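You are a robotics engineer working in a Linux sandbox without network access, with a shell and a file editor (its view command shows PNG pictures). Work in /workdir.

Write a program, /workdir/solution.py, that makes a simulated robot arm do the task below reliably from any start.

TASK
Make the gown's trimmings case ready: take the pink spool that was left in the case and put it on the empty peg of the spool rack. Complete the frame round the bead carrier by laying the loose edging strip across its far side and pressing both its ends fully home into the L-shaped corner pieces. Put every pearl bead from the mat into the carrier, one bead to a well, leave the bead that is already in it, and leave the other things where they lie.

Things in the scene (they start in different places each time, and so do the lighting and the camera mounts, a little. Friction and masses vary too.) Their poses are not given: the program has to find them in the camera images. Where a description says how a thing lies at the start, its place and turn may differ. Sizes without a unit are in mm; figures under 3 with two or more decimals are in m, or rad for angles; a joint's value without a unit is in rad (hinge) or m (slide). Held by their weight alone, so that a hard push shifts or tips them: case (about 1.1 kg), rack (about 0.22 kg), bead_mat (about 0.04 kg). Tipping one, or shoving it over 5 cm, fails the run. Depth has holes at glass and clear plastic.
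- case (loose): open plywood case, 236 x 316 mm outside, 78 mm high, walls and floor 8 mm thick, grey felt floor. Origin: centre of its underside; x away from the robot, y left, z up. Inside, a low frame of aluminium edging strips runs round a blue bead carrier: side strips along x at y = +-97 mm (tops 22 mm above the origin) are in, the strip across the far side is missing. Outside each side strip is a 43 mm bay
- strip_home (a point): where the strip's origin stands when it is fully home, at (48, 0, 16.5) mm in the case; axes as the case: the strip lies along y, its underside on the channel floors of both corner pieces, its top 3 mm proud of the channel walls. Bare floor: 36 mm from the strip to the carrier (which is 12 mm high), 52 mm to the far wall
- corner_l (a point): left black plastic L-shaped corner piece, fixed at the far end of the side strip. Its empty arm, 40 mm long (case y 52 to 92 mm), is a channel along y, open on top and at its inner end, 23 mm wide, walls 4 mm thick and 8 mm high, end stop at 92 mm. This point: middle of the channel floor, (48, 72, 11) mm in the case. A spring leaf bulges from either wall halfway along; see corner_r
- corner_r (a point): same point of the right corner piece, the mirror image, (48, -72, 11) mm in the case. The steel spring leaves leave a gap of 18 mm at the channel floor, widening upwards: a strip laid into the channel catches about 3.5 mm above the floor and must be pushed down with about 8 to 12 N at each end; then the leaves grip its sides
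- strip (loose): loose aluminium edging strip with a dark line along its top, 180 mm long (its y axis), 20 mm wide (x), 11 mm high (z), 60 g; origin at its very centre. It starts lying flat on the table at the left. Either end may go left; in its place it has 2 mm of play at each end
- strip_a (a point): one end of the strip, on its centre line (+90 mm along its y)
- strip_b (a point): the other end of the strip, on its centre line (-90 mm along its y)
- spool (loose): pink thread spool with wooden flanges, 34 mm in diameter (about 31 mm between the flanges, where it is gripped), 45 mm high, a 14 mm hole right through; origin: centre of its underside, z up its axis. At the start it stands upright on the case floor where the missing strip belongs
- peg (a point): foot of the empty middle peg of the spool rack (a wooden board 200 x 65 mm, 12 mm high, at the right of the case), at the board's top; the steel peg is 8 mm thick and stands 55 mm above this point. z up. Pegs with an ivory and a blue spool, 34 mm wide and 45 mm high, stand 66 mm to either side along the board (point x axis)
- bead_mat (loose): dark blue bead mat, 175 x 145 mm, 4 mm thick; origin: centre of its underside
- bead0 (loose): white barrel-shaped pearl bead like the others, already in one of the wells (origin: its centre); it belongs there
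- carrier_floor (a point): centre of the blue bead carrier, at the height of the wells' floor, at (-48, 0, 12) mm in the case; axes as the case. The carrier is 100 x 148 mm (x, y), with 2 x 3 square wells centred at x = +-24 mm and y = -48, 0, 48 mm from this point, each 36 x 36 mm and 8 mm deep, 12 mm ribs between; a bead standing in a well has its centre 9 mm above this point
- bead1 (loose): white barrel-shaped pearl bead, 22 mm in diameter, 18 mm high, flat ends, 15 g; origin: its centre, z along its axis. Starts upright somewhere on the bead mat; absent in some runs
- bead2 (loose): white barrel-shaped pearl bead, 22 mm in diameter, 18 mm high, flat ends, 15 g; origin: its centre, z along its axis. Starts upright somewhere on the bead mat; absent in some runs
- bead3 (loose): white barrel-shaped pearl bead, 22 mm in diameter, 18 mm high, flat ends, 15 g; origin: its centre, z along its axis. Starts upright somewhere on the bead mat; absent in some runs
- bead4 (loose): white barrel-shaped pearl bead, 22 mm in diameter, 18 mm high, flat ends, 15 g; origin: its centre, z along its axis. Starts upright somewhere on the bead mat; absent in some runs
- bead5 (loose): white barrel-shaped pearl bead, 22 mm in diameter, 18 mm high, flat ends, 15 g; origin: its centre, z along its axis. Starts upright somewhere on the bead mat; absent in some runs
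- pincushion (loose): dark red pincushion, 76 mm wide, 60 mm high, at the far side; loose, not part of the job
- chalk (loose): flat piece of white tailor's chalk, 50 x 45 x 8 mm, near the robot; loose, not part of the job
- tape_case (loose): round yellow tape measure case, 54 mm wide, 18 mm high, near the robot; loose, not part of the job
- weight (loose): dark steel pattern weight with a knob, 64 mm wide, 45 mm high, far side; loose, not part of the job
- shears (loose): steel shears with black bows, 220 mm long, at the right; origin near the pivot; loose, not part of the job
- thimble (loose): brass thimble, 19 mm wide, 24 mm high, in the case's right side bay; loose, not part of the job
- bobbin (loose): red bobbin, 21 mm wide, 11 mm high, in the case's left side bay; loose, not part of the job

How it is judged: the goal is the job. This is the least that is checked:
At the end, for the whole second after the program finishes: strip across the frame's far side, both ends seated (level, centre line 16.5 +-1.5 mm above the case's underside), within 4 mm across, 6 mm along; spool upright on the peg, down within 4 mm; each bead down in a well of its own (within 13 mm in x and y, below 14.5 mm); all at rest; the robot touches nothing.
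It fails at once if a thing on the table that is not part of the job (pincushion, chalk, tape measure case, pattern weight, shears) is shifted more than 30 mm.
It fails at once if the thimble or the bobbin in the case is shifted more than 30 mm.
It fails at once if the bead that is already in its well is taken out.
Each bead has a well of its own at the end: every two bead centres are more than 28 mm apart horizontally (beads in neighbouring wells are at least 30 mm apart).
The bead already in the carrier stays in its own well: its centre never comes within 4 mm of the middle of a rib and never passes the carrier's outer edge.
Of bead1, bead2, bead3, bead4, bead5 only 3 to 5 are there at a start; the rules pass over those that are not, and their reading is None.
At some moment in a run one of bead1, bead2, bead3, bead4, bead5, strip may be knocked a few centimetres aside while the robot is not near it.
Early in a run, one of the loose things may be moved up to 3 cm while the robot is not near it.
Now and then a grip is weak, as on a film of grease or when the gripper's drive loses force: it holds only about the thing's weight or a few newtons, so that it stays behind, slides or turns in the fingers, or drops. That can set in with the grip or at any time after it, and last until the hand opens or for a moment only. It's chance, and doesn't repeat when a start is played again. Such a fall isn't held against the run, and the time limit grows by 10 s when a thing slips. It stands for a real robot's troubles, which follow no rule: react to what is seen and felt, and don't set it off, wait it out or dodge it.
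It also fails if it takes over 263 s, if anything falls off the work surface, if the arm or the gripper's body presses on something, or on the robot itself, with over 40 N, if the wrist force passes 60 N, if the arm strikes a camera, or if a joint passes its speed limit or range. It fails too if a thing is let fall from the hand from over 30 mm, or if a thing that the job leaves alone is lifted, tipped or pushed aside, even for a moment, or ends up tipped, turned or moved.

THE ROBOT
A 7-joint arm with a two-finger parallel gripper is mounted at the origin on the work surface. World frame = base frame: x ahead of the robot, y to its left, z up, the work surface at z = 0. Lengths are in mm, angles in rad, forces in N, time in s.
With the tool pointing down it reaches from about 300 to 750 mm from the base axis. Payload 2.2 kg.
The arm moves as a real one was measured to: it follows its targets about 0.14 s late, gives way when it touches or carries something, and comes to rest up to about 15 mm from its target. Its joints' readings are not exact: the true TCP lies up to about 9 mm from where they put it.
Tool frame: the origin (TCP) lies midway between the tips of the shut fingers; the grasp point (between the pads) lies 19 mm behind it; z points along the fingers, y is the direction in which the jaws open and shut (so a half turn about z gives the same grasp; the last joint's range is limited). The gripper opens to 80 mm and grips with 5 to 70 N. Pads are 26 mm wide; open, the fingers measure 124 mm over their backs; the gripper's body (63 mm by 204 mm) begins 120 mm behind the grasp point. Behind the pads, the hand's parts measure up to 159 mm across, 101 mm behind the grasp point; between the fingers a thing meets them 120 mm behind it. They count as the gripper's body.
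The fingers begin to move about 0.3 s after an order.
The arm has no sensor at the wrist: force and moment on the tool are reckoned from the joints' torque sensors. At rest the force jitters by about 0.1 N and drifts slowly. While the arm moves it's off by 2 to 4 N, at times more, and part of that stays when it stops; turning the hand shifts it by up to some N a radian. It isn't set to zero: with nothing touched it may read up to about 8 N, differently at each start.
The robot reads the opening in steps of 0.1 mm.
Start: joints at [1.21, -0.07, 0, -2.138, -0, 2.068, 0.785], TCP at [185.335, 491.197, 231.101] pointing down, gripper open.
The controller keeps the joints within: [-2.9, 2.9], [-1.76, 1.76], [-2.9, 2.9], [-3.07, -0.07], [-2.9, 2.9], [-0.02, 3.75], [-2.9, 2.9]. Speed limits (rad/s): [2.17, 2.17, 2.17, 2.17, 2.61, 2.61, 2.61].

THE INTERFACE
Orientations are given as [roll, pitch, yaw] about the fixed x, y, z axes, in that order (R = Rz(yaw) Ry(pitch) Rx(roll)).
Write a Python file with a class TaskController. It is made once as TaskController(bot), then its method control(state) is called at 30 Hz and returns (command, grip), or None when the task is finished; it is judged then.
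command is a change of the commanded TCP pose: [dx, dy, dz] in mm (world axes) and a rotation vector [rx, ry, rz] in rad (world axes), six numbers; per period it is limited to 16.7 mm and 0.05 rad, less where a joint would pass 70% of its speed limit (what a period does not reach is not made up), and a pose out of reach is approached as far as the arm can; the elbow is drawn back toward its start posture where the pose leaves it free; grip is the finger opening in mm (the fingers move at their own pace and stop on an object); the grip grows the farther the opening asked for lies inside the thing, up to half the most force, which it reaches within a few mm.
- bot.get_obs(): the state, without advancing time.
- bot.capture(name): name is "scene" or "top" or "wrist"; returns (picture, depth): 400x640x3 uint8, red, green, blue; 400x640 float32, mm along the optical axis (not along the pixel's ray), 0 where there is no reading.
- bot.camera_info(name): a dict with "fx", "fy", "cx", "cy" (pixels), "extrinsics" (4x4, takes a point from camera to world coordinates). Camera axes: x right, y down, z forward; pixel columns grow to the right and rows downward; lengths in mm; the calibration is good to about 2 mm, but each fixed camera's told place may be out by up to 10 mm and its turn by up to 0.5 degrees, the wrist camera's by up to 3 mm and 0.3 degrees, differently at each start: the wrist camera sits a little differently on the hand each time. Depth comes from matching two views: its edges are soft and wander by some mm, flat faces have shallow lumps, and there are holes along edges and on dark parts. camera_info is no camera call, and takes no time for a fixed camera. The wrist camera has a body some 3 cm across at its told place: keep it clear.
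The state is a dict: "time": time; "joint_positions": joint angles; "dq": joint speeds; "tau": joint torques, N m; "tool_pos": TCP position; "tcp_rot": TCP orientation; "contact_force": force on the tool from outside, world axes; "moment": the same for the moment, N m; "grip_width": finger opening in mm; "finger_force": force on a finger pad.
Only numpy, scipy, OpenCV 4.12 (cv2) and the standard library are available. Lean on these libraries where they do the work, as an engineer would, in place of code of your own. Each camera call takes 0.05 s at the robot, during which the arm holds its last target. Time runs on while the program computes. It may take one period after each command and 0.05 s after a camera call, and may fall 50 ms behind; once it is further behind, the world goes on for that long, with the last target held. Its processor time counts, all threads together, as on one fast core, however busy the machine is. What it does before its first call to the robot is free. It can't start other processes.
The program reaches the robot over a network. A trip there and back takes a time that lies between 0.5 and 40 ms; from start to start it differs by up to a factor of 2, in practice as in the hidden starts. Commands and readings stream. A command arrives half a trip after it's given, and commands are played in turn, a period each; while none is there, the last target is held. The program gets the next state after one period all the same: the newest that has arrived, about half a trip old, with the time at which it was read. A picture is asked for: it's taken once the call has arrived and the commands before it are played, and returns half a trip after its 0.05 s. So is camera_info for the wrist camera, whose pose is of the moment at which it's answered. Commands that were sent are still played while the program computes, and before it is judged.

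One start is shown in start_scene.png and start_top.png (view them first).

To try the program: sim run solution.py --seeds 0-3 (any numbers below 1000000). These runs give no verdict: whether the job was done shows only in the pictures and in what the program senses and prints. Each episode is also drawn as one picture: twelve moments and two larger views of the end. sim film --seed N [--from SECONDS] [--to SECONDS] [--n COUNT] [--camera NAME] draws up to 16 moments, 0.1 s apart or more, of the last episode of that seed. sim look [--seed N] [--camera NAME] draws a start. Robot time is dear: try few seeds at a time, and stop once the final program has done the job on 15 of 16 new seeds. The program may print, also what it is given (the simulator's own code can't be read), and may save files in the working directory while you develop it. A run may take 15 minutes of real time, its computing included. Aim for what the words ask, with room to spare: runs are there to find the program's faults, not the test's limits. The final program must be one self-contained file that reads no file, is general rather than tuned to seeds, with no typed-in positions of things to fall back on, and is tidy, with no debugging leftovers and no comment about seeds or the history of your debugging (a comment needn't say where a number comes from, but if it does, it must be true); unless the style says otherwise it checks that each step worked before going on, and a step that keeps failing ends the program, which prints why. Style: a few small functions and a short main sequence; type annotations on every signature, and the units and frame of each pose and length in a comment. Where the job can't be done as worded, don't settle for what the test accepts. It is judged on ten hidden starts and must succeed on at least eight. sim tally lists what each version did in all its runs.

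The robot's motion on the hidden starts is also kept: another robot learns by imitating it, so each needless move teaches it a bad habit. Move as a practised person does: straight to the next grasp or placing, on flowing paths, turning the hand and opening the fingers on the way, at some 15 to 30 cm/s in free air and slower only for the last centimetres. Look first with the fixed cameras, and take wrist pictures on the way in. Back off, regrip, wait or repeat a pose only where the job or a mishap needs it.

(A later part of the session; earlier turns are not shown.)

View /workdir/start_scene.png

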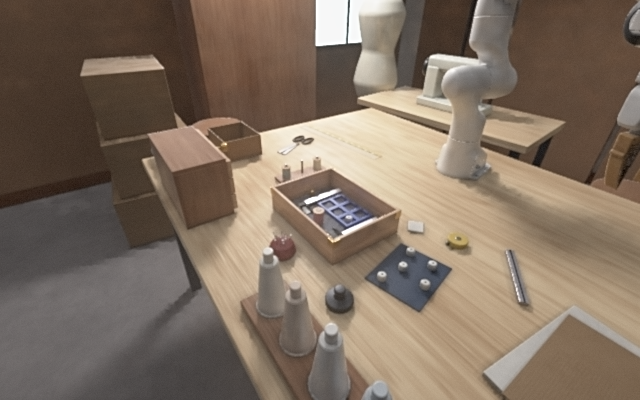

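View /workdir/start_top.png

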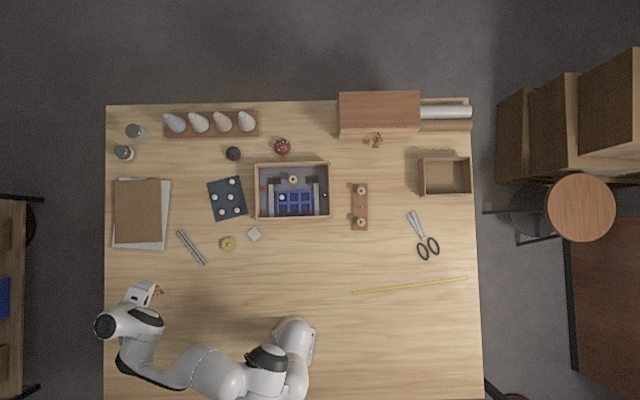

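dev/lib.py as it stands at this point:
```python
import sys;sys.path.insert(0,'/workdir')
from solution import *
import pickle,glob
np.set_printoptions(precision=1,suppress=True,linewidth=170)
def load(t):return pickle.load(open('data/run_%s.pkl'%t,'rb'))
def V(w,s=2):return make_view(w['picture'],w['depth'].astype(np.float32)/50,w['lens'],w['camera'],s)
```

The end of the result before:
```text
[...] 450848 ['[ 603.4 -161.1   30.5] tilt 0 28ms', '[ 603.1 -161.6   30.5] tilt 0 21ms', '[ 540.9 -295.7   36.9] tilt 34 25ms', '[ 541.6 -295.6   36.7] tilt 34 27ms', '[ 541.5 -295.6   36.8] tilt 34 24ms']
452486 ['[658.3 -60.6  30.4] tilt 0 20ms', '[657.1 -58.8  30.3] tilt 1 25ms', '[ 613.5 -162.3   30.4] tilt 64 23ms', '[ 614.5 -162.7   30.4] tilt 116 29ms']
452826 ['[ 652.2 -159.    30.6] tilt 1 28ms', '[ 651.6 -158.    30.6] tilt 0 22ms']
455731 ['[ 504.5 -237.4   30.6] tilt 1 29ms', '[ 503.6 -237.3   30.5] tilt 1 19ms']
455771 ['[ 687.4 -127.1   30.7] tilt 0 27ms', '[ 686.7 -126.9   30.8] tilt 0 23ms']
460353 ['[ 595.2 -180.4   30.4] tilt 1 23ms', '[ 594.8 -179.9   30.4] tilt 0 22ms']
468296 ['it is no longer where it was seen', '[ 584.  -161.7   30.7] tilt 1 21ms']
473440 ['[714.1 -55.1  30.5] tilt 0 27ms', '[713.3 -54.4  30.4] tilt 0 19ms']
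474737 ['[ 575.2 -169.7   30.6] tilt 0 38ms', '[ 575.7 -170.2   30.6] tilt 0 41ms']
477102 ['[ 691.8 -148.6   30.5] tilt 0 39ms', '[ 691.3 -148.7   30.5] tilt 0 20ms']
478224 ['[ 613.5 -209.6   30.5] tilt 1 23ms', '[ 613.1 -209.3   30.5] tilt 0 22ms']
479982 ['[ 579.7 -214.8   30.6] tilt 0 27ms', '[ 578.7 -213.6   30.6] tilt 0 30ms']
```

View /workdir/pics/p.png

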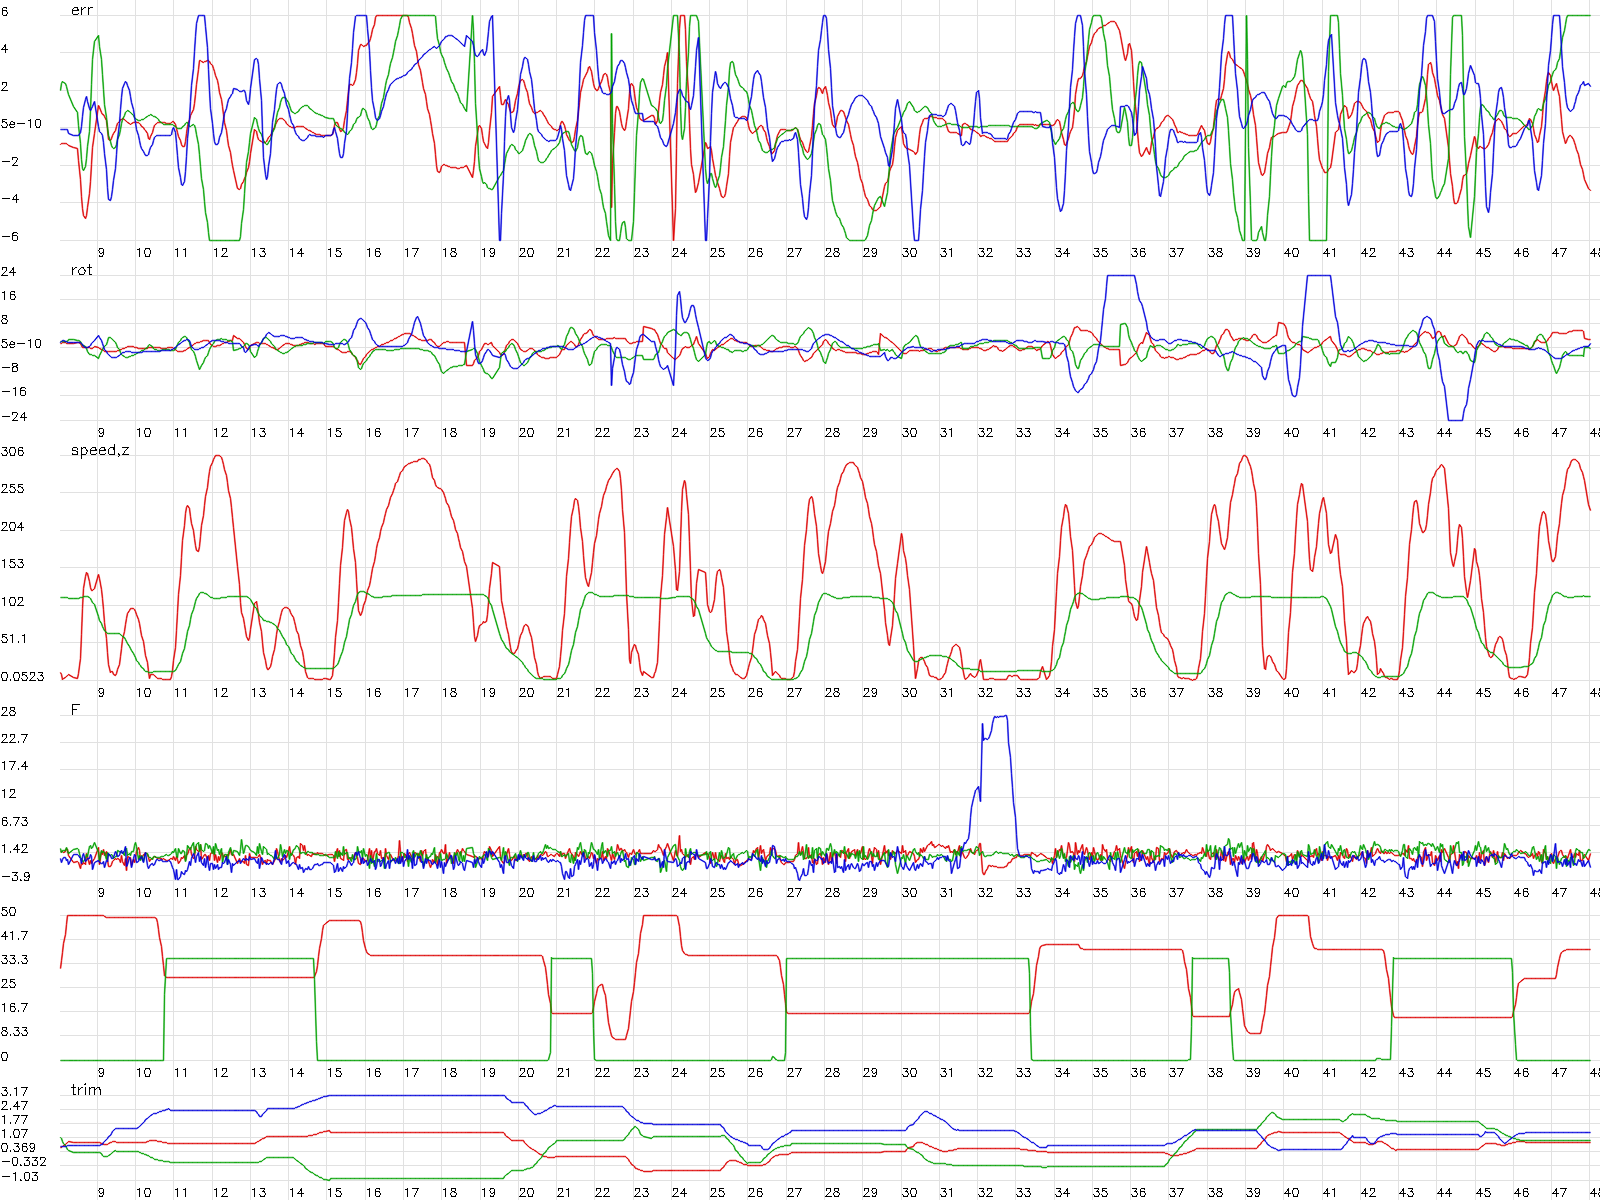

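```bash
cd /workdir; cat > dev/t7.py <<'E'
from lib import *
rng=np.random.default_rng(0)
for t in '436586 440796 447653 452826 455771 460353 474737 477102 478224 479982'.split():
    L=load(t)['views'];res={}
    for name,i in(('case',0),('rack',2),('case',7)):
        w=L[i];v=V(w);T=w.get(name+'2',w[name]);E=[]
        for a in np.arange(8)*np.pi/4:
            P=pose_at(T[:3,3]+48*np.array([np.cos(a),np.sin(a),0]),yaw_of(T)+rng.uniform(-.12,.12))
            try:
                if name=='case':Q=refit_case(v,P,50)
                else:u=apart_from(around(v,P,170),case_shape,w['case'],15);Q=fit_shape(u.points[u.points[:,2]<70],rack_shape,P,50)
                E.append(np.linalg.norm(Q[:3,3]-T[:3,3]))
            except Mishap:E.append(99)
        res[name+str(i)]=np.round(E).astype(int).tolist()
    print(t,res)
E
OMP_NUM_THREADS=1 python3 dev/t7.py; wc solution.py; awk 'length>120' solution.py; sed -n '/- the arm$/,$p' solution.py | head -c 29000
```

```text
436586 {'case0': [0, 0, 0, 0, 0, 0, 0, 0], 'rack2': [61, 0, 0, 0, 0, 0, 19, 0], 'case7': [0, 0, 0, 0, 0, 0, 0, 0]}
440796 {'case0': [0, 0, 0, 0, 0, 0, 0, 0], 'rack2': [65, 0, 0, 0, 0, 0, 0, 65], 'case7': [0, 47, 49, 48, 0, 0, 0, 0]}
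447653 {'case0': [0, 0, 0, 0, 0, 0, 0, 0], 'rack2': [61, 0, 0, 0, 0, 0, 0, 62], 'case7': [0, 0, 43, 0, 0, 0, 0, 0]}
452826 {'case0': [0, 0, 0, 0, 0, 0, 0, 0], 'rack2': [59, 0, 0, 0, 0, 45, 44, 44], 'case7': [99, 99, 99, 99, 99, 99, 99, 99]}
455771 {'case0': [0, 0, 0, 0, 0, 0, 0, 0], 'rack2': [66, 0, 0, 0, 0, 0, 0, 0], 'case7': [0, 0, 0, 0, 0, 0, 0, 0]}
460353 {'case0': [0, 0, 0, 0, 0, 0, 0, 0], 'rack2': [70, 0, 0, 0, 0, 39, 40, 84], 'case7': [0, 0, 42, 0, 0, 0, 0, 0]}
474737 {'case0': [0, 0, 0, 0, 0, 0, 0, 0], 'rack2': [66, 0, 0, 0, 0, 43, 43, 65], 'case7': [0, 0, 43, 0, 0, 0, 0, 0]}
477102 {'case0': [0, 0, 0, 0, 0, 0, 0, 0], 'rack2': [63, 0, 0, 0, 0, 45, 43, 45], 'case7': [0, 0, 43, 0, 0, 0, 0, 0]}
478224 {'case0': [0, 0, 0, 0, 0, 0, 0, 0], 'rack2': [59, 0, 0, 0, 0, 0, 101, 65], 'case7': [0, 0, 43, 0, 0, 0, 0, 0]}
479982 {'case0': [0, 0, 0, 0, 0, 0, 0, 0], 'rack2': [59, 58, 1, 1, 1, 1, 1, 103], 'case7': [0, 0, 0, 0, 0, 0, 0, 0]}
 1048  6784 52351 solution.py
# ---------------------------------------------------------------- the arm
# An aim is (x, y, z, pitch, yaw) of the TCP in the world frame; at pitch 0 the fingers point down.

PERIOD = 1 / 30
LAG = 0.2  # from a command to the reading that shows it
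STRIP_DROP = 3.5  # how far below its centre line the fingertips grip the strip
PITCH_RANGE = (-0.95, 0.8)  # the hand's tilt at the rack; any more and it would meet the case
CARRY_Z = 112.0  # TCP height at which the fingers and their load clear the case
# Modified Denavit-Hartenberg rows (a in m, d in m, alpha), and the flange's distance behind the TCP.
LINKS = [(0, 0.333, 0), (0, 0, -np.pi / 2), (0, 0.316, np.pi / 2), (0.0825, 0, np.pi / 2),
         (-0.0825, 0.384, -np.pi / 2), (0, 0, np.pi / 2), (0.088, 0, np.pi / 2)]
FLANGE = 205.3
# The arm acts as springs (N m/rad in the joints; N/m and N m/rad at the flange) against dry friction.
JOINT_SPRINGS = np.diag([40, 30, 50, 25, 35, 25, 10])
FLANGE_SPRINGS = np.diag([400, 400, 400, 15, 15, 15])
FRICTION = np.array([1.38, 1.45, 0.6, 0.92, 0.88, 0.31, 0.38])  # N m, to either side of the bias
FRICTION_BIAS = np.array([0.11, -1.17, -0.55, 0.4, 0.2, 0.035, 0.01])  # N m
JOINT_SPEEDS = np.array([1.0, 1.0, 1.0, 1.0, 1.2, 1.2, 1.5])  # rad/s; the robot drops commands near its limits
TRIM_LIMIT = np.array([15, 15, 15, 0.1, 0.1, 0.2])  # mm and rad
TO_SI = np.array([1e-3, 1e-3, 1e-3, 1, 1, 1])


def hand_pose(aim: Array) -> Array:
    return pose_at(aim[:3], aim[4], aim[3], np.pi)


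def read_pose(state: dict[str, Any]) -> Array:
    """The TCP's pose as the joints' readings put it."""
    return pose_at(state["tool_pos"], *state["tcp_rot"][::-1])


def jacobians(state: dict[str, Any]) -> list[Array]:
    """Jacobians (SI units, world axes) of the TCP and of the flange."""
    frame, origins, axes = np.eye(4), [], []
    for (a, d, alpha), angle in zip(LINKS, state["joint_positions"]):
        frame = frame @ pose_at([a, 0, 0], roll=alpha) @ pose_at([0, 0, d], angle)
        origins.append(frame[:3, 3])
        axes.append(frame[:3, 2])
    points = to_world(read_pose(state), [(0, 0, 0), (0, 0, -FLANGE)]) / 1000
    return [np.hstack([np.cross(axes, point - origins), axes]).T for point in points]


class Arm:
    """Follows a sum of overlapping smooth strokes, making up for the joints' friction."""

    def __init__(self, state: dict[str, Any]) -> None:
        self.state = state
        self.clock = 0.0  # the strokes' time; it stands still through long gaps between commands
        self.aim = np.r_[state["tool_pos"], 0.0, state["tcp_rot"][2]]  # where the strokes end
        self.strokes: list[tuple[float, float, Array]] = []  # start, duration, change of aim
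        self.level = np.zeros(6)  # nudge from the TCP's read pose to its true one
        self.opening = 80.0
        self.next_opening: float | None = None  # taken on once the fingers are clear of things
        self.holding = False
        self.push = 0.0  # downward force to add
        self.lead = 0.0  # how far ahead of the clock the next command is
        self.sent = read_pose(state)  # the commanded pose
        self.effort = np.zeros(7)  # N m against friction
        self.trim = np.zeros(6)  # integral of the pose error, as a nudge

    def update(self, state: dict[str, Any]) -> None:
        self.clock += min(state["time"] - self.state["time"], 0.11)
        self.strokes = [s for s in self.strokes if s[0] + s[1] > self.clock - 1]
        self.state = state
        if self.next_opening is not None and self.pose()[2, 3] > 60:
            self.opening, self.next_opening = self.next_opening, None

    def pose(self) -> Array:
        return nudged(read_pose(self.state), self.level)

    def to_go(self, ahead: float = 0.0) -> Array:
        """The change of aim that is still to come, some time ahead of now."""
        left = np.zeros(5)
        for start, duration, change in self.strokes:
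            left += change * (1 + np.cos(np.pi * np.clip((self.clock + ahead - start) / duration, 0, 1))) / 2
        return left

    def planned(self, ahead: float) -> Array:
        return hand_pose(self.aim - self.to_go(ahead))

    def move(self, aim: ArrayLike, delay: float = 0.0, least: float = 0.3) -> float:
        """Add a stroke to the aim, lasting at least so long; returns its duration."""
        change = aim - self.aim
        length, turn = np.linalg.norm(change[:3]), np.linalg.norm(change[3:])
        duration = max(least, length / 190, 0.075 * np.sqrt(length), turn / 0.75, np.sqrt(turn))
        self.strokes.append((self.clock + delay, duration, change))
        self.aim = self.aim + change
        return duration

    def move_level(self, aim: Array, delay: float = 0.0, least: float = 0.3) -> float:
        return self.move(np.r_[aim[:2], self.aim[2], aim[3:]], delay, least)

    def move_upright(self, z: float, delay: float = 0.0, least: float = 0.3) -> float:
        return self.move(np.r_[self.aim[:2], z, self.aim[3:]], delay, least)

    def brake(self) -> None:
        """Drop the strokes and coast to a stop."""
        run_out = (self.to_go() - self.to_go(PERIOD)) / PERIOD * 0.5 / np.pi
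        self.aim = self.aim - self.to_go() + run_out
        self.strokes = [(self.clock - 0.25, 0.5, 2 * run_out)]
        self.push = 0.0

    def command(self) -> Array:
        """This period's change of the commanded pose."""
        tcp, flange = jacobians(self.state)
        inverse = np.linalg.pinv(tcp)
        error = difference(self.planned(-LAG), self.pose())
        speed = difference(self.planned(-2 * PERIOD), self.planned(-3 * PERIOD)) / PERIOD
        swivel = (np.eye(7) - inverse @ tcp)[2]  # the elbow's drift back to its start posture
        drift = -0.3 * self.state["joint_positions"][2] * swivel / swivel[2]
        wanted = inverse @ ((speed + 5 * error) * TO_SI) + drift
        self.effort += 0.5 * (FRICTION_BIAS + FRICTION * np.tanh(wanted / 0.012) - self.effort)
        if np.linalg.norm(speed[:3]) < 60 and np.linalg.norm(speed[3:]) < 0.1 and not self.push:
            unit = np.array([1, 1, 1, 0.003, 0.003, 0.003])
            most = 1.5 if self.to_go(-2 * LAG).any() else 10  # errors in a stroke's wake pass by themselves
            self.trim += 1.5 * PERIOD * np.clip(error, -most * unit, most * unit)
            self.trim = np.clip(self.trim, -TRIM_LIMIT, TRIM_LIMIT)
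        springs = JOINT_SPRINGS + flange.T @ FLANGE_SPRINGS @ flange
        offset = tcp @ np.linalg.solve(springs, self.effort - self.push * tcp[2]) / TO_SI
        step = difference(nudged(self.planned(self.lead), offset + self.trim - self.level), self.sent)
        step /= max(1, np.linalg.norm(step[:3]) / 16.5, np.linalg.norm(step[3:]) / 0.049,
                    abs(inverse @ (step * TO_SI) / JOINT_SPEEDS).max() / PERIOD)
        self.sent, self.lead = nudged(self.sent, step), 0.0
        return step

    def until(self, condition: Callable[[], bool], patience: float = 10.0) -> Steps:
        end = self.clock + patience
        while not condition() and self.clock < end:
            yield

    def wait(self, seconds: float) -> Steps:
        yield from self.until(lambda: False, seconds)

    def aligned(self, tolerance: float) -> bool:
        """Whether the hand is over its aim; turns count as they do 90 mm from the TCP."""
        error = difference(hand_pose(self.aim), self.pose())
        return max(np.hypot(*error[:2]), 90 * abs(error[5])) < tolerance

    def lower(self, z: float) -> Steps:
        """Go down the last centimetres, giving up if something is in the way."""
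        rest = self.state["contact_force"][2]
        end = self.clock + self.move_upright(z, least=max((self.aim[2] - z) / 70 + 0.2, 0.6))
        while self.clock < end:
            if self.state["contact_force"][2] - rest > 7 and self.pose()[2, 3] > z + 8:
                raise Mishap("something was in the way down")
            yield

    def press(self, force: float) -> Steps:
        """Lean down with a force and ease off, early if the hand sinks past its aim.

        Returns the TCP height that was reached.
        """
        for push in np.r_[np.arange(1.0, force, 1.2), [force] * 9]:
            if self.pose()[2, 3] < self.aim[2] - 2.5:
                break
            self.push = push
            yield
        height = self.pose()[2, 3]
        while self.push:
            self.push = max(self.push - 3, 0.0)
            yield
        return height

    def seat(self, force: float, allowance: float) -> Steps:
        """Check that the load is down, to within the allowance (mm); lean on it if it is not."""
        yield from self.until(lambda: self.pose()[2, 3] < self.aim[2] + allowance, 0.4)
        if self.pose()[2, 3] > self.aim[2] + allowance and (yield from self.press(force)) > self.aim[2] + allowance:
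            raise Mishap("it caught on the way down")

    def grip(self, width: float) -> Steps:
        """Shut the fingers on a thing of about this width, which sinks some mm into the pads."""
        opening, self.opening = self.opening, width - 13
        yield from self.wait(0.4)
        yield from self.until(lambda: self.state["finger_force"] > 10, 0.6)
        shut_to = self.state["grip_width"]
        if not self.opening + 2.5 < shut_to < width + 4:
            yield from self.release(opening)
            raise Mishap(f"the fingers shut to {shut_to:.1f} mm")
        self.holding = True

    def release(self, opening: float) -> Steps:
        self.opening, self.holding = opening, False
        yield from self.until(lambda: self.state["grip_width"] > opening - 2, 0.8)

    def lost_load(self) -> bool:
        return self.holding and self.state["grip_width"] < self.opening + 2


# ---------------------------------------------------------------- choosing grasps and placings

def turned_near(yaw: float, usual: float) -> float:
    """The yaw, give or take half turns, that is nearest to the usual one."""
    return usual + (yaw - usual + np.pi / 2) % np.pi - np.pi / 2


def rim_points(case: Array) -> Array:
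    """World points along the inner and outer top edges of the case's walls."""
    along = np.linspace(-1, 1, 80)
    square = np.vstack([np.c_[along, along * 0 + side][:, ::order] for side in (-1, 1) for order in (-1, 1)])
    edges = np.vstack([square * np.subtract(CASE_HALF, inset) for inset in (0, 8)])
    return to_world(case, np.c_[edges, np.full(len(edges), CASE_HEIGHT)])


def strain(aim: Array) -> float:
    """How far (mm) an aim puts the wrist from the middle of its reach."""
    return abs(np.linalg.norm(to_world(hand_pose(aim), (0, 0, -312))[:2]) - 570)


def roomiest(aims: list[Array], opening: float, obstacles: Array, usual_yaw: float) -> Array:
    """The aim that leaves the open hand room among world points, least turned and shifted."""

    def merit(aim: Array) -> float:
        x, y, z = to_local(hand_pose(aim), obstacles).T
        beyond = abs(y) - opening / 2
        fingers = solid(abs(x) - 13, -beyond, 0.93 * (beyond - 3 + 0.4 * z), z)
        room = np.minimum(fingers, solid(abs(x) - 32, abs(y) - 102, z + 139))
        least_room = np.sort(np.r_[room[room < 7], 7, 7, 7])[2]  # two stray points do not count
        return least_room - 1.5 * abs(aim[4] - usual_yaw) - 0.4 * np.linalg.norm(aim[:2] - aims[0][:2])

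    return max(aims, key=merit)


def round_grasps(centre: Array, drop: float, yaw: float) -> list[Array]:
    """Aims all round an upright thing, the fingertips so far (mm) below its centre."""
    return [np.r_[centre + (shift * np.cos(turn), shift * np.sin(turn), -drop), 0, turn]
            for shift in (0, -6, 6) for turn in yaw + np.radians(np.arange(-75, 91, 15))]


def spool_grasps(spool: Array, yaw: float) -> list[Array]:
    """A spool that lies or leans is taken with the hand tilted, so that tilting back stands it up."""
    axis = spool[:3, 2]
    if abs(axis[2]) > 0.98:
        return round_grasps(spool[:3, 3], 19, yaw)
    along = turned_near(np.arctan2(axis[1], axis[0]), yaw + 0.3)
    lean = np.arctan2(axis[0] * np.cos(along) + axis[1] * np.sin(along), axis[2])
    aims = sorted((np.r_[spool[:3, 3] - (0, 0, 4), pitch, along] for pitch in np.linspace(-0.87, 0.7, 10)
                   if PITCH_RANGE[0] < turned_near(pitch - lean, 0) < PITCH_RANGE[1]), key=strain)
    return [aim for aim in aims if strain(aim) < 170] or aims[:1]


def strip_grasps(strip: Array) -> list[Array]:
    """Across its middle, turned the way that leaves the last joint room to reach the frame."""
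    return [np.r_[strip[:3, 3] - (0, 0, STRIP_DROP), 0, turned_near(yaw_of(strip) + np.pi / 2, 0.9)]]


def placing(held: Array, centre: Array, pitch: float, yaw: float) -> Array:
    """The aim that brings a thing (its pose in the tool frame) to a world point."""
    return np.r_[centre - hand_pose(np.r_[0, 0, 0, pitch, yaw])[:3, :3] @ held[:3, 3], pitch, yaw]


def strip_placing(held: Array, case: Array, rise: float) -> Array:
    """The aim that holds the strip (its pose in the tool frame) level, so far (mm) above home."""
    centre = to_world(case, STRIP_HOME) + (0, 0, rise)
    return placing(held, centre, -np.arctan(held[2, 1] / held[0, 1]), yaw_of(case) + np.pi / 2)


# ---------------------------------------------------------------- the job

TRIES = 4
LEAF_CATCH = 3.5  # how far above home the spring leaves catch the strip
STRIP_PUSH = 30.0  # N; each end needs up to 12
STRIP_SEATED = 1.3  # most that a corner of the strip may seem to stand above home


class Job:
    """The steps of the job, and the poses at which the things were last seen."""

    def __init__(self, bot: Any, arm: Arm) -> None:
        """Calibrate the wrist camera and find the things with the fixed cameras."""
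        self.bot, self.arm = bot, arm
        info, hand = bot.camera_info("wrist"), read_pose(arm.state)
< truncated lines 283-285 >
...trinsics"], arm.state["grip_width"])
        top = fixed_view(bot, "top")
        self.case = find_case(top)
        self.rack = find_rack(top, self.case)
        self.strip_laid = False
        self.held = np.eye(4)  # the thing in the hand, in the tool frame
        self.filled: set[int] = set()  # indices of the wells that hold a bead
        self.spool = next((p for p in spot_spools(self.loose(around(top, self.case, 140)))), None)
        self.beads = sorted(self.sort_out(spot_beads(top, self.case)), key=lambda p: -p[1, 3])
        self.wells_to_fill = min(len(self.filled) + len(self.beads), len(WELLS))
        self.strip = next(iter(self.seen_from("scene", find_strips)), None)

    # -- looking

    def look(self) -> Steps:
        """A wrist picture, taken on the move; returns its view."""
        self.arm.lead = 0.04  # bridges the pause in the commands
        yield
        before = self.arm.state
        picture, depth = self.bot.capture("wrist")
        after = self.bot.get_obs()
        share = np.clip(0.05 / (after["time"] - before["time"]), 0, 1)  # the picture is 0.05 s old
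        hand = nudged(read_pose(after), share * difference(read_pose(before), read_pose(after)))
        depth = without_fingers(depth, self.lens, self.mount, before["grip_width"])
        level = levelling(picture, depth, self.lens, hand @ self.mount, hand[:3, 3])
        if level is None:
            level = self.arm.level
        self.arm.level[3:] = level[3:]
        if abs(after["tool_pos"][2] - before["tool_pos"][2]) < 4:  # else the timing blurs the height
            self.arm.level[2] = level[2]
        return make_view(picture, depth, self.lens, nudged(hand, level) @ self.mount, 2)

    def look_ahead(self, aim: Array) -> Steps:
        """A wrist picture on the way to an aim; the case is measured anew if the aim is in it."""
        view = yield from self.look()
        if in_case(aim[:3], self.case):
            self.case = refit_case(view, self.case, 50)
        return view

    def loose(self, view: View) -> View:
        """The view without the case, the rack and the strip once it is laid."""
        view = apart_from(apart_from(view, case_shape, self.case, 5), rack_shape, self.rack, 8)
        return apart_from(view, strip_shape, self.case @ pose_at(STRIP_HOME), 5) if self.strip_laid else view

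    def seen_from(self, camera: str, finder: Finder) -> list[Array]:
        """What a fixed camera finds, corrected by how far out it puts the case."""
        view = fixed_view(self.bot, camera)
        correction = self.case @ np.linalg.inv(refit_case(view, self.case, 50))
        view.points, view.camera = to_world(correction, view.points), correction @ view.camera
        return finder(self.loose(view))

    def spot_beads(self, view: View) -> list[Array]:
        return spot_beads(view, self.case)

    def sort_out(self, beads: list[Array]) -> list[Array]:
        """Note the beads that are down in wells; returns the others that are within reach."""
        wells = [well_of(bead, self.case) for bead in beads]
        self.filled.update(well for well in wells if well is not None)
        return [bead for bead, well in zip(beads, wells) if well is None and in_reach(bead)]

    def search(self, near: Finder, camera: str, far: Finder) -> Steps:
        """Find a lost thing by the wrist or a fixed camera, drawing the hand back if it is hidden."""
        x, y, _, _, yaw = self.arm.aim
        self.arm.next_opening = 80
        for aim in (np.r_[x, y, CARRY_Z, 0, yaw], np.r_[max(x - 130, 330), y, 220, 0, 0],
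                    np.r_[to_world(self.case, (-100, 0, 160)), 0, 0]):
            yield from self.arm.wait(self.cross_to(aim, aim[2]) + 0.5)
            view = self.loose((yield from self.look_ahead(aim)))
            if found := list(filter(in_reach, near(view))) or list(filter(in_reach, self.seen_from(camera, far))):
                return min(found, key=lambda p: np.hypot(p[0, 3] - x, p[1, 3] - y))
        raise Mishap("no camera finds it")

    def refit_held(self, view: View, fit: Callable[[Array, Array], Array]) -> None:
        """Measure how the thing sits in the hand, which changes if the grip slips."""
        hand = view.camera @ np.linalg.inv(self.mount)
        self.held = fit(to_local(hand, self.loose(around(view, hand, 130)).points), self.held)
        self.held[1, 3] = 0  # the jaws centre it

    # -- moving

    def cross_to(self, aim: Array, height: float = CARRY_Z) -> float:
        """Rise, and swing over the aim once clear; returns how long that will take."""
        if self.arm.pose()[2, 3] > CARRY_Z - 15:
            return self.arm.move(np.r_[aim[:2], height, aim[3:]])
        rise = self.arm.move_upright(height)
        return max(rise, 0.55 * rise + self.arm.move_level(aim, 0.55 * rise))

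    def reach(self, aim: Array, sight: Callable[[View], Array], standoff: float, tolerance: float) -> Steps:
        """Go over and down to an aim, which wrist pictures on the way in correct.

        The hand lines up to within the tolerance while it is the standoff (mm) above the aim.
        """
        arm = self.arm
        arrival = arm.clock + self.cross_to(aim)
        yield from arm.until(lambda: arm.clock > arrival - 0.5 and arm.pose()[2, 3] > CARRY_Z - 15)
        yield from arm.until(lambda: (arm.pose()[:2, 3] - aim[:2]) @ arm.pose()[:2, 0] < 25, 0.6)
        try:
            aim = sight((yield from self.look_ahead(aim)))
        except Unseen:  # a finger may still be hiding the place
            yield from arm.until(lambda: arm.clock > arrival + LAG)
            aim = sight((yield from self.look_ahead(aim)))
        arm.move_level(aim, least=0.4)
        yield from arm.until(lambda: np.linalg.norm(arm.to_go() * (1, 1, 0, 90, 90)) < 12)
        yield from arm.wait(0.6 * arm.move_upright(aim[2] + standoff))
        aim = sight((yield from self.look_ahead(aim)))
        arm.move_level(aim)
        if tolerance < 1:  # a tight fit needs a picture from close by
            yield from arm.until(lambda: arm.pose()[2, 3] < arm.aim[2] + 10, 1)
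            aim = sight((yield from self.look_ahead(aim)))
            arm.move_level(aim)
        yield from arm.until(lambda: arm.aligned(tolerance), 3)
        if not arm.aligned(tolerance + 1.5):
            raise Mishap("the hand does not line up")
        yield from arm.lower(aim[2])

    def pick(self, thing: Array, find: Finder, grasps: Callable[[Array], list[Array]],
             width: float, standoff: float) -> Steps:
        """Grip a thing of the given width (mm) that was last seen at the given pose."""
        opening = width + 16

        def sight(view: View) -> Array:
            nonlocal thing
            view = around(view, thing, 160)
            thing = nearest(find(self.loose(view)), thing)
            points = around(view, thing, 90).points
            obstacles = np.vstack([points[::len(points) // 2000 + 1], rim_points(self.case)])
            obstacles = obstacles[np.linalg.norm(obstacles[:, :2] - thing[:2, 3], axis=1) > opening / 2 - 2]
            return roomiest(grasps(thing), opening, obstacles, self.arm.aim[4])

        self.arm.next_opening = opening
        aim = roomiest(grasps(thing), opening, rim_points(self.case), yaw_of(self.case))
        yield from self.reach(aim, sight, standoff, 2.5)
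        yield from self.arm.grip(width)
        self.held = np.linalg.inv(self.arm.pose()) @ thing
        self.held[1, 3] = 0  # the jaws centre it

    # -- the steps

    def rack_spool(self, spool: Array | None) -> Steps:
        def find(view: View) -> list[Array]:
            return [fit_spool(view, nearest(spot_spools(view), spool))]

        def over_peg() -> Array:
            pitch = np.clip(np.arctan(self.held[0, 2] / self.held[2, 2]), *PITCH_RANGE)
            turns = (-np.pi / 2, np.pi / 2) if abs(pitch) > 0.5 else (0,)  # a tilted hand leans across the board
            centre = to_world(self.rack, PEG_FOOT) + (0, 0, SPOOL_HALF + 1)
            return min((placing(self.held, centre, pitch, yaw_of(self.rack) + turn) for turn in turns), key=strain)

        def sight(view: View) -> Array:
            self.refit_held(view, lambda points, pose: fit_shape(points, spool_shape, pose, 25, upright=False))
            view = apart_from(around(view, self.rack, 170), case_shape, self.case, 15)
            self.rack = fit_shape(view.points[view.points[:, 2] < 70], rack_shape, self.rack, 50)
            return over_peg()

        if not self.arm.holding:
            if spool is None:
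                spool = yield from self.search(spot_spools, "top", spot_spools)
            if on_peg(spool, self.rack):
                return
            yield from self.pick(spool, find, lambda p: spool_grasps(p, yaw_of(self.case)), 33, 55)
        yield from self.reach(over_peg(), sight, PEG_LENGTH + 12, 1.0)
        yield from self.arm.seat(2, 3)
        yield from self.arm.release(48)
        peg = to_world(self.rack, PEG_FOOT)
        if abs(top_of((yield from self.look()).points, peg, 15) - peg[2] - 2 * SPOOL_HALF) > 3:
            raise Mishap("the spool is not seen down on its peg")

    def seat_strip(self, strip: Array | None) -> Steps:
        self.strip_laid = False
        if strip is None and not self.arm.holding:
            strip = yield from self.search(find_strips, "scene", find_strips)
        if strip is None or strip_rise(strip, self.case) > 6:
            yield from self.lay_strip(strip)
            yield from self.press_strip()
        elif abs(strip[2, 0]) > 0.06:
            yield from self.unroll_strip(strip)
        else:
            yield from self.pick_strip(strip)
            yield from self.press_strip()
        yield from self.arm.release(40)
        if strip_rise(laid_strip((yield from self.look()), self.case), self.case) > STRIP_SEATED:
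            raise Mishap("the strip is not seen fully home")
        self.strip_laid = True

    def pick_strip(self, strip: Array) -> Steps:
        yield from self.pick(strip, lambda view: find_strips(view, strip), strip_grasps, width=20, standoff=35)

    def lay_strip(self, strip: Array | None) -> Steps:
        """Bring the strip down onto the spring leaves, and end with a firm grip on it."""

        def sight(view: View) -> Array:
            self.refit_held(view, lambda points, pose: fit_strip(points, pose, 10))
            return strip_placing(self.held, self.case, LEAF_CATCH)

        if not self.arm.holding:
            yield from self.pick_strip(strip)
        yield from self.reach(strip_placing(self.held, self.case, LEAF_CATCH), sight, standoff=16, tolerance=0.6)
        yield from self.arm.seat(force=6, allowance=1.5)
        if self.arm.state["finger_force"] < 25 or self.held[2, 3] > -1.5:
            print("the grip on the strip is too weak or too shallow to press with; gripping again")
            yield from self.arm.release(30)
            self.held[2, 3] = -STRIP_DROP
            self.arm.move(strip_placing(self.held, self.case, LEAF_CATCH))
            yield from self.arm.grip(20)

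    def press_strip(self) -> Steps:
        """Press the gripped strip home: each end takes half the force, and the jaws keep it flat."""
        self.arm.move_upright(strip_placing(self.held, self.case, -1)[2])
        yield from self.arm.press(STRIP_PUSH)

    def unroll_strip(self, strip: Array) -> Steps:
        """With the shut fingertips, press down a long edge that is still caught on the leaves."""
        across = 1 - 5.5 * np.sign(strip[:3, 2] @ self.case[:3, 0])  # under load the hand creeps inward
        aim = np.r_[to_world(self.case, np.add(STRIP_HOME, (across, 0, 5.5))), 0, yaw_of(self.case) + np.pi / 2]
        self.arm.opening = 0
        yield from self.arm.until(lambda: self.arm.state["grip_width"] < 50)
        yield from self.reach(aim, lambda view: aim, standoff=20, tolerance=1.0)
        yield from self.arm.press(STRIP_PUSH)
        yield from self.arm.wait(self.arm.move_upright(aim[2] + 20))

    def seat_bead(self, bead: Array | None) -> Steps:
        def find(view: View) -> list[Array]:
            return self.sort_out(find_beads(view))

        def unknown(finder: Finder) -> Finder:
            return lambda view: [p for p in finder(view) if well_of(p, self.case) not in self.filled]

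        def next_well() -> int:
            if len(self.filled) == len(WELLS):
                raise Mishap("no well is free")
            return min(set(range(len(WELLS))) - self.filled)

        def in_well() -> Array:
            return placing(self.held, to_world(self.case, WELLS[next_well()]) + (0, 0, 1.5), 0, yaw_of(self.case))

        def sight(view: View) -> Array:
            find(self.loose(around(view, self.case, 130)))
            return in_well()

        if not self.arm.holding:
            if bead is None:
                bead = yield from self.search(unknown(find_beads), "top", unknown(self.spot_beads))
            if not self.sort_out([bead]):
                return
            yield from self.pick(bead, find, lambda p: round_grasps(p[:3, 3], 4, yaw_of(self.case)), 22, 35)
        yield from self.reach(in_well(), sight, 28, 2.0)
        yield from self.arm.release(28)
        well = to_world(self.case, WELLS[next_well()])
        if not 6 < top_of((yield from self.look()).points, well, 10) - well[2] < 15:
            raise Mishap("the bead is not seen down in its well")
        self.filled.add(next_well())

    def inspect(self) -> Steps:
        """Lift the hand clear and look the work over; returns a step still to do, or None."""
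        yield from self.arm.wait(self.cross_to(np.r_[self.arm.aim[:3], 0, yaw_of(self.case)]) + LAG)
        view = yield from self.look()
        self.case = refit_case(view, self.case, 10)
        strip = laid_strip(view, self.case)
        if strip_rise(strip, self.case) > STRIP_SEATED:
            return self.seat_strip, strip
        if len(self.filled) < len(WELLS):
            for bead in self.sort_out(find_beads(self.loose(view)) + self.seen_from("top", self.spot_beads)):
                return self.seat_bead, bead
        return None


def attempt(arm: Arm, step: Callable[[Array | None], Steps], seen_at: Array | None) -> Steps:
    """Run a step on the thing seen at a pose; after a mishap the step has to find it anew."""
    for tries_left in reversed(range(TRIES)):
        try:
            return (yield from step(seen_at))
        except Mishap as mishap:
            if not tries_left:
                raise Mishap(f"{step.__name__} failed {TRIES} times, last because {mishap}") from mishap
            print(f"{arm.state['time']:.1f} s, {step.__name__}: {mishap}; trying again")
            arm.brake()
            seen_at = None


def main(bot: Any, arm: Arm) -> Steps:
    job = Job(bot, arm)
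    yield from attempt(arm, job.rack_spool, job.spool)
    yield from attempt(arm, job.seat_strip, job.strip)
    while len(job.filled) < job.wells_to_fill:
        yield from attempt(arm, job.seat_bead, job.beads.pop() if job.beads else None)
```

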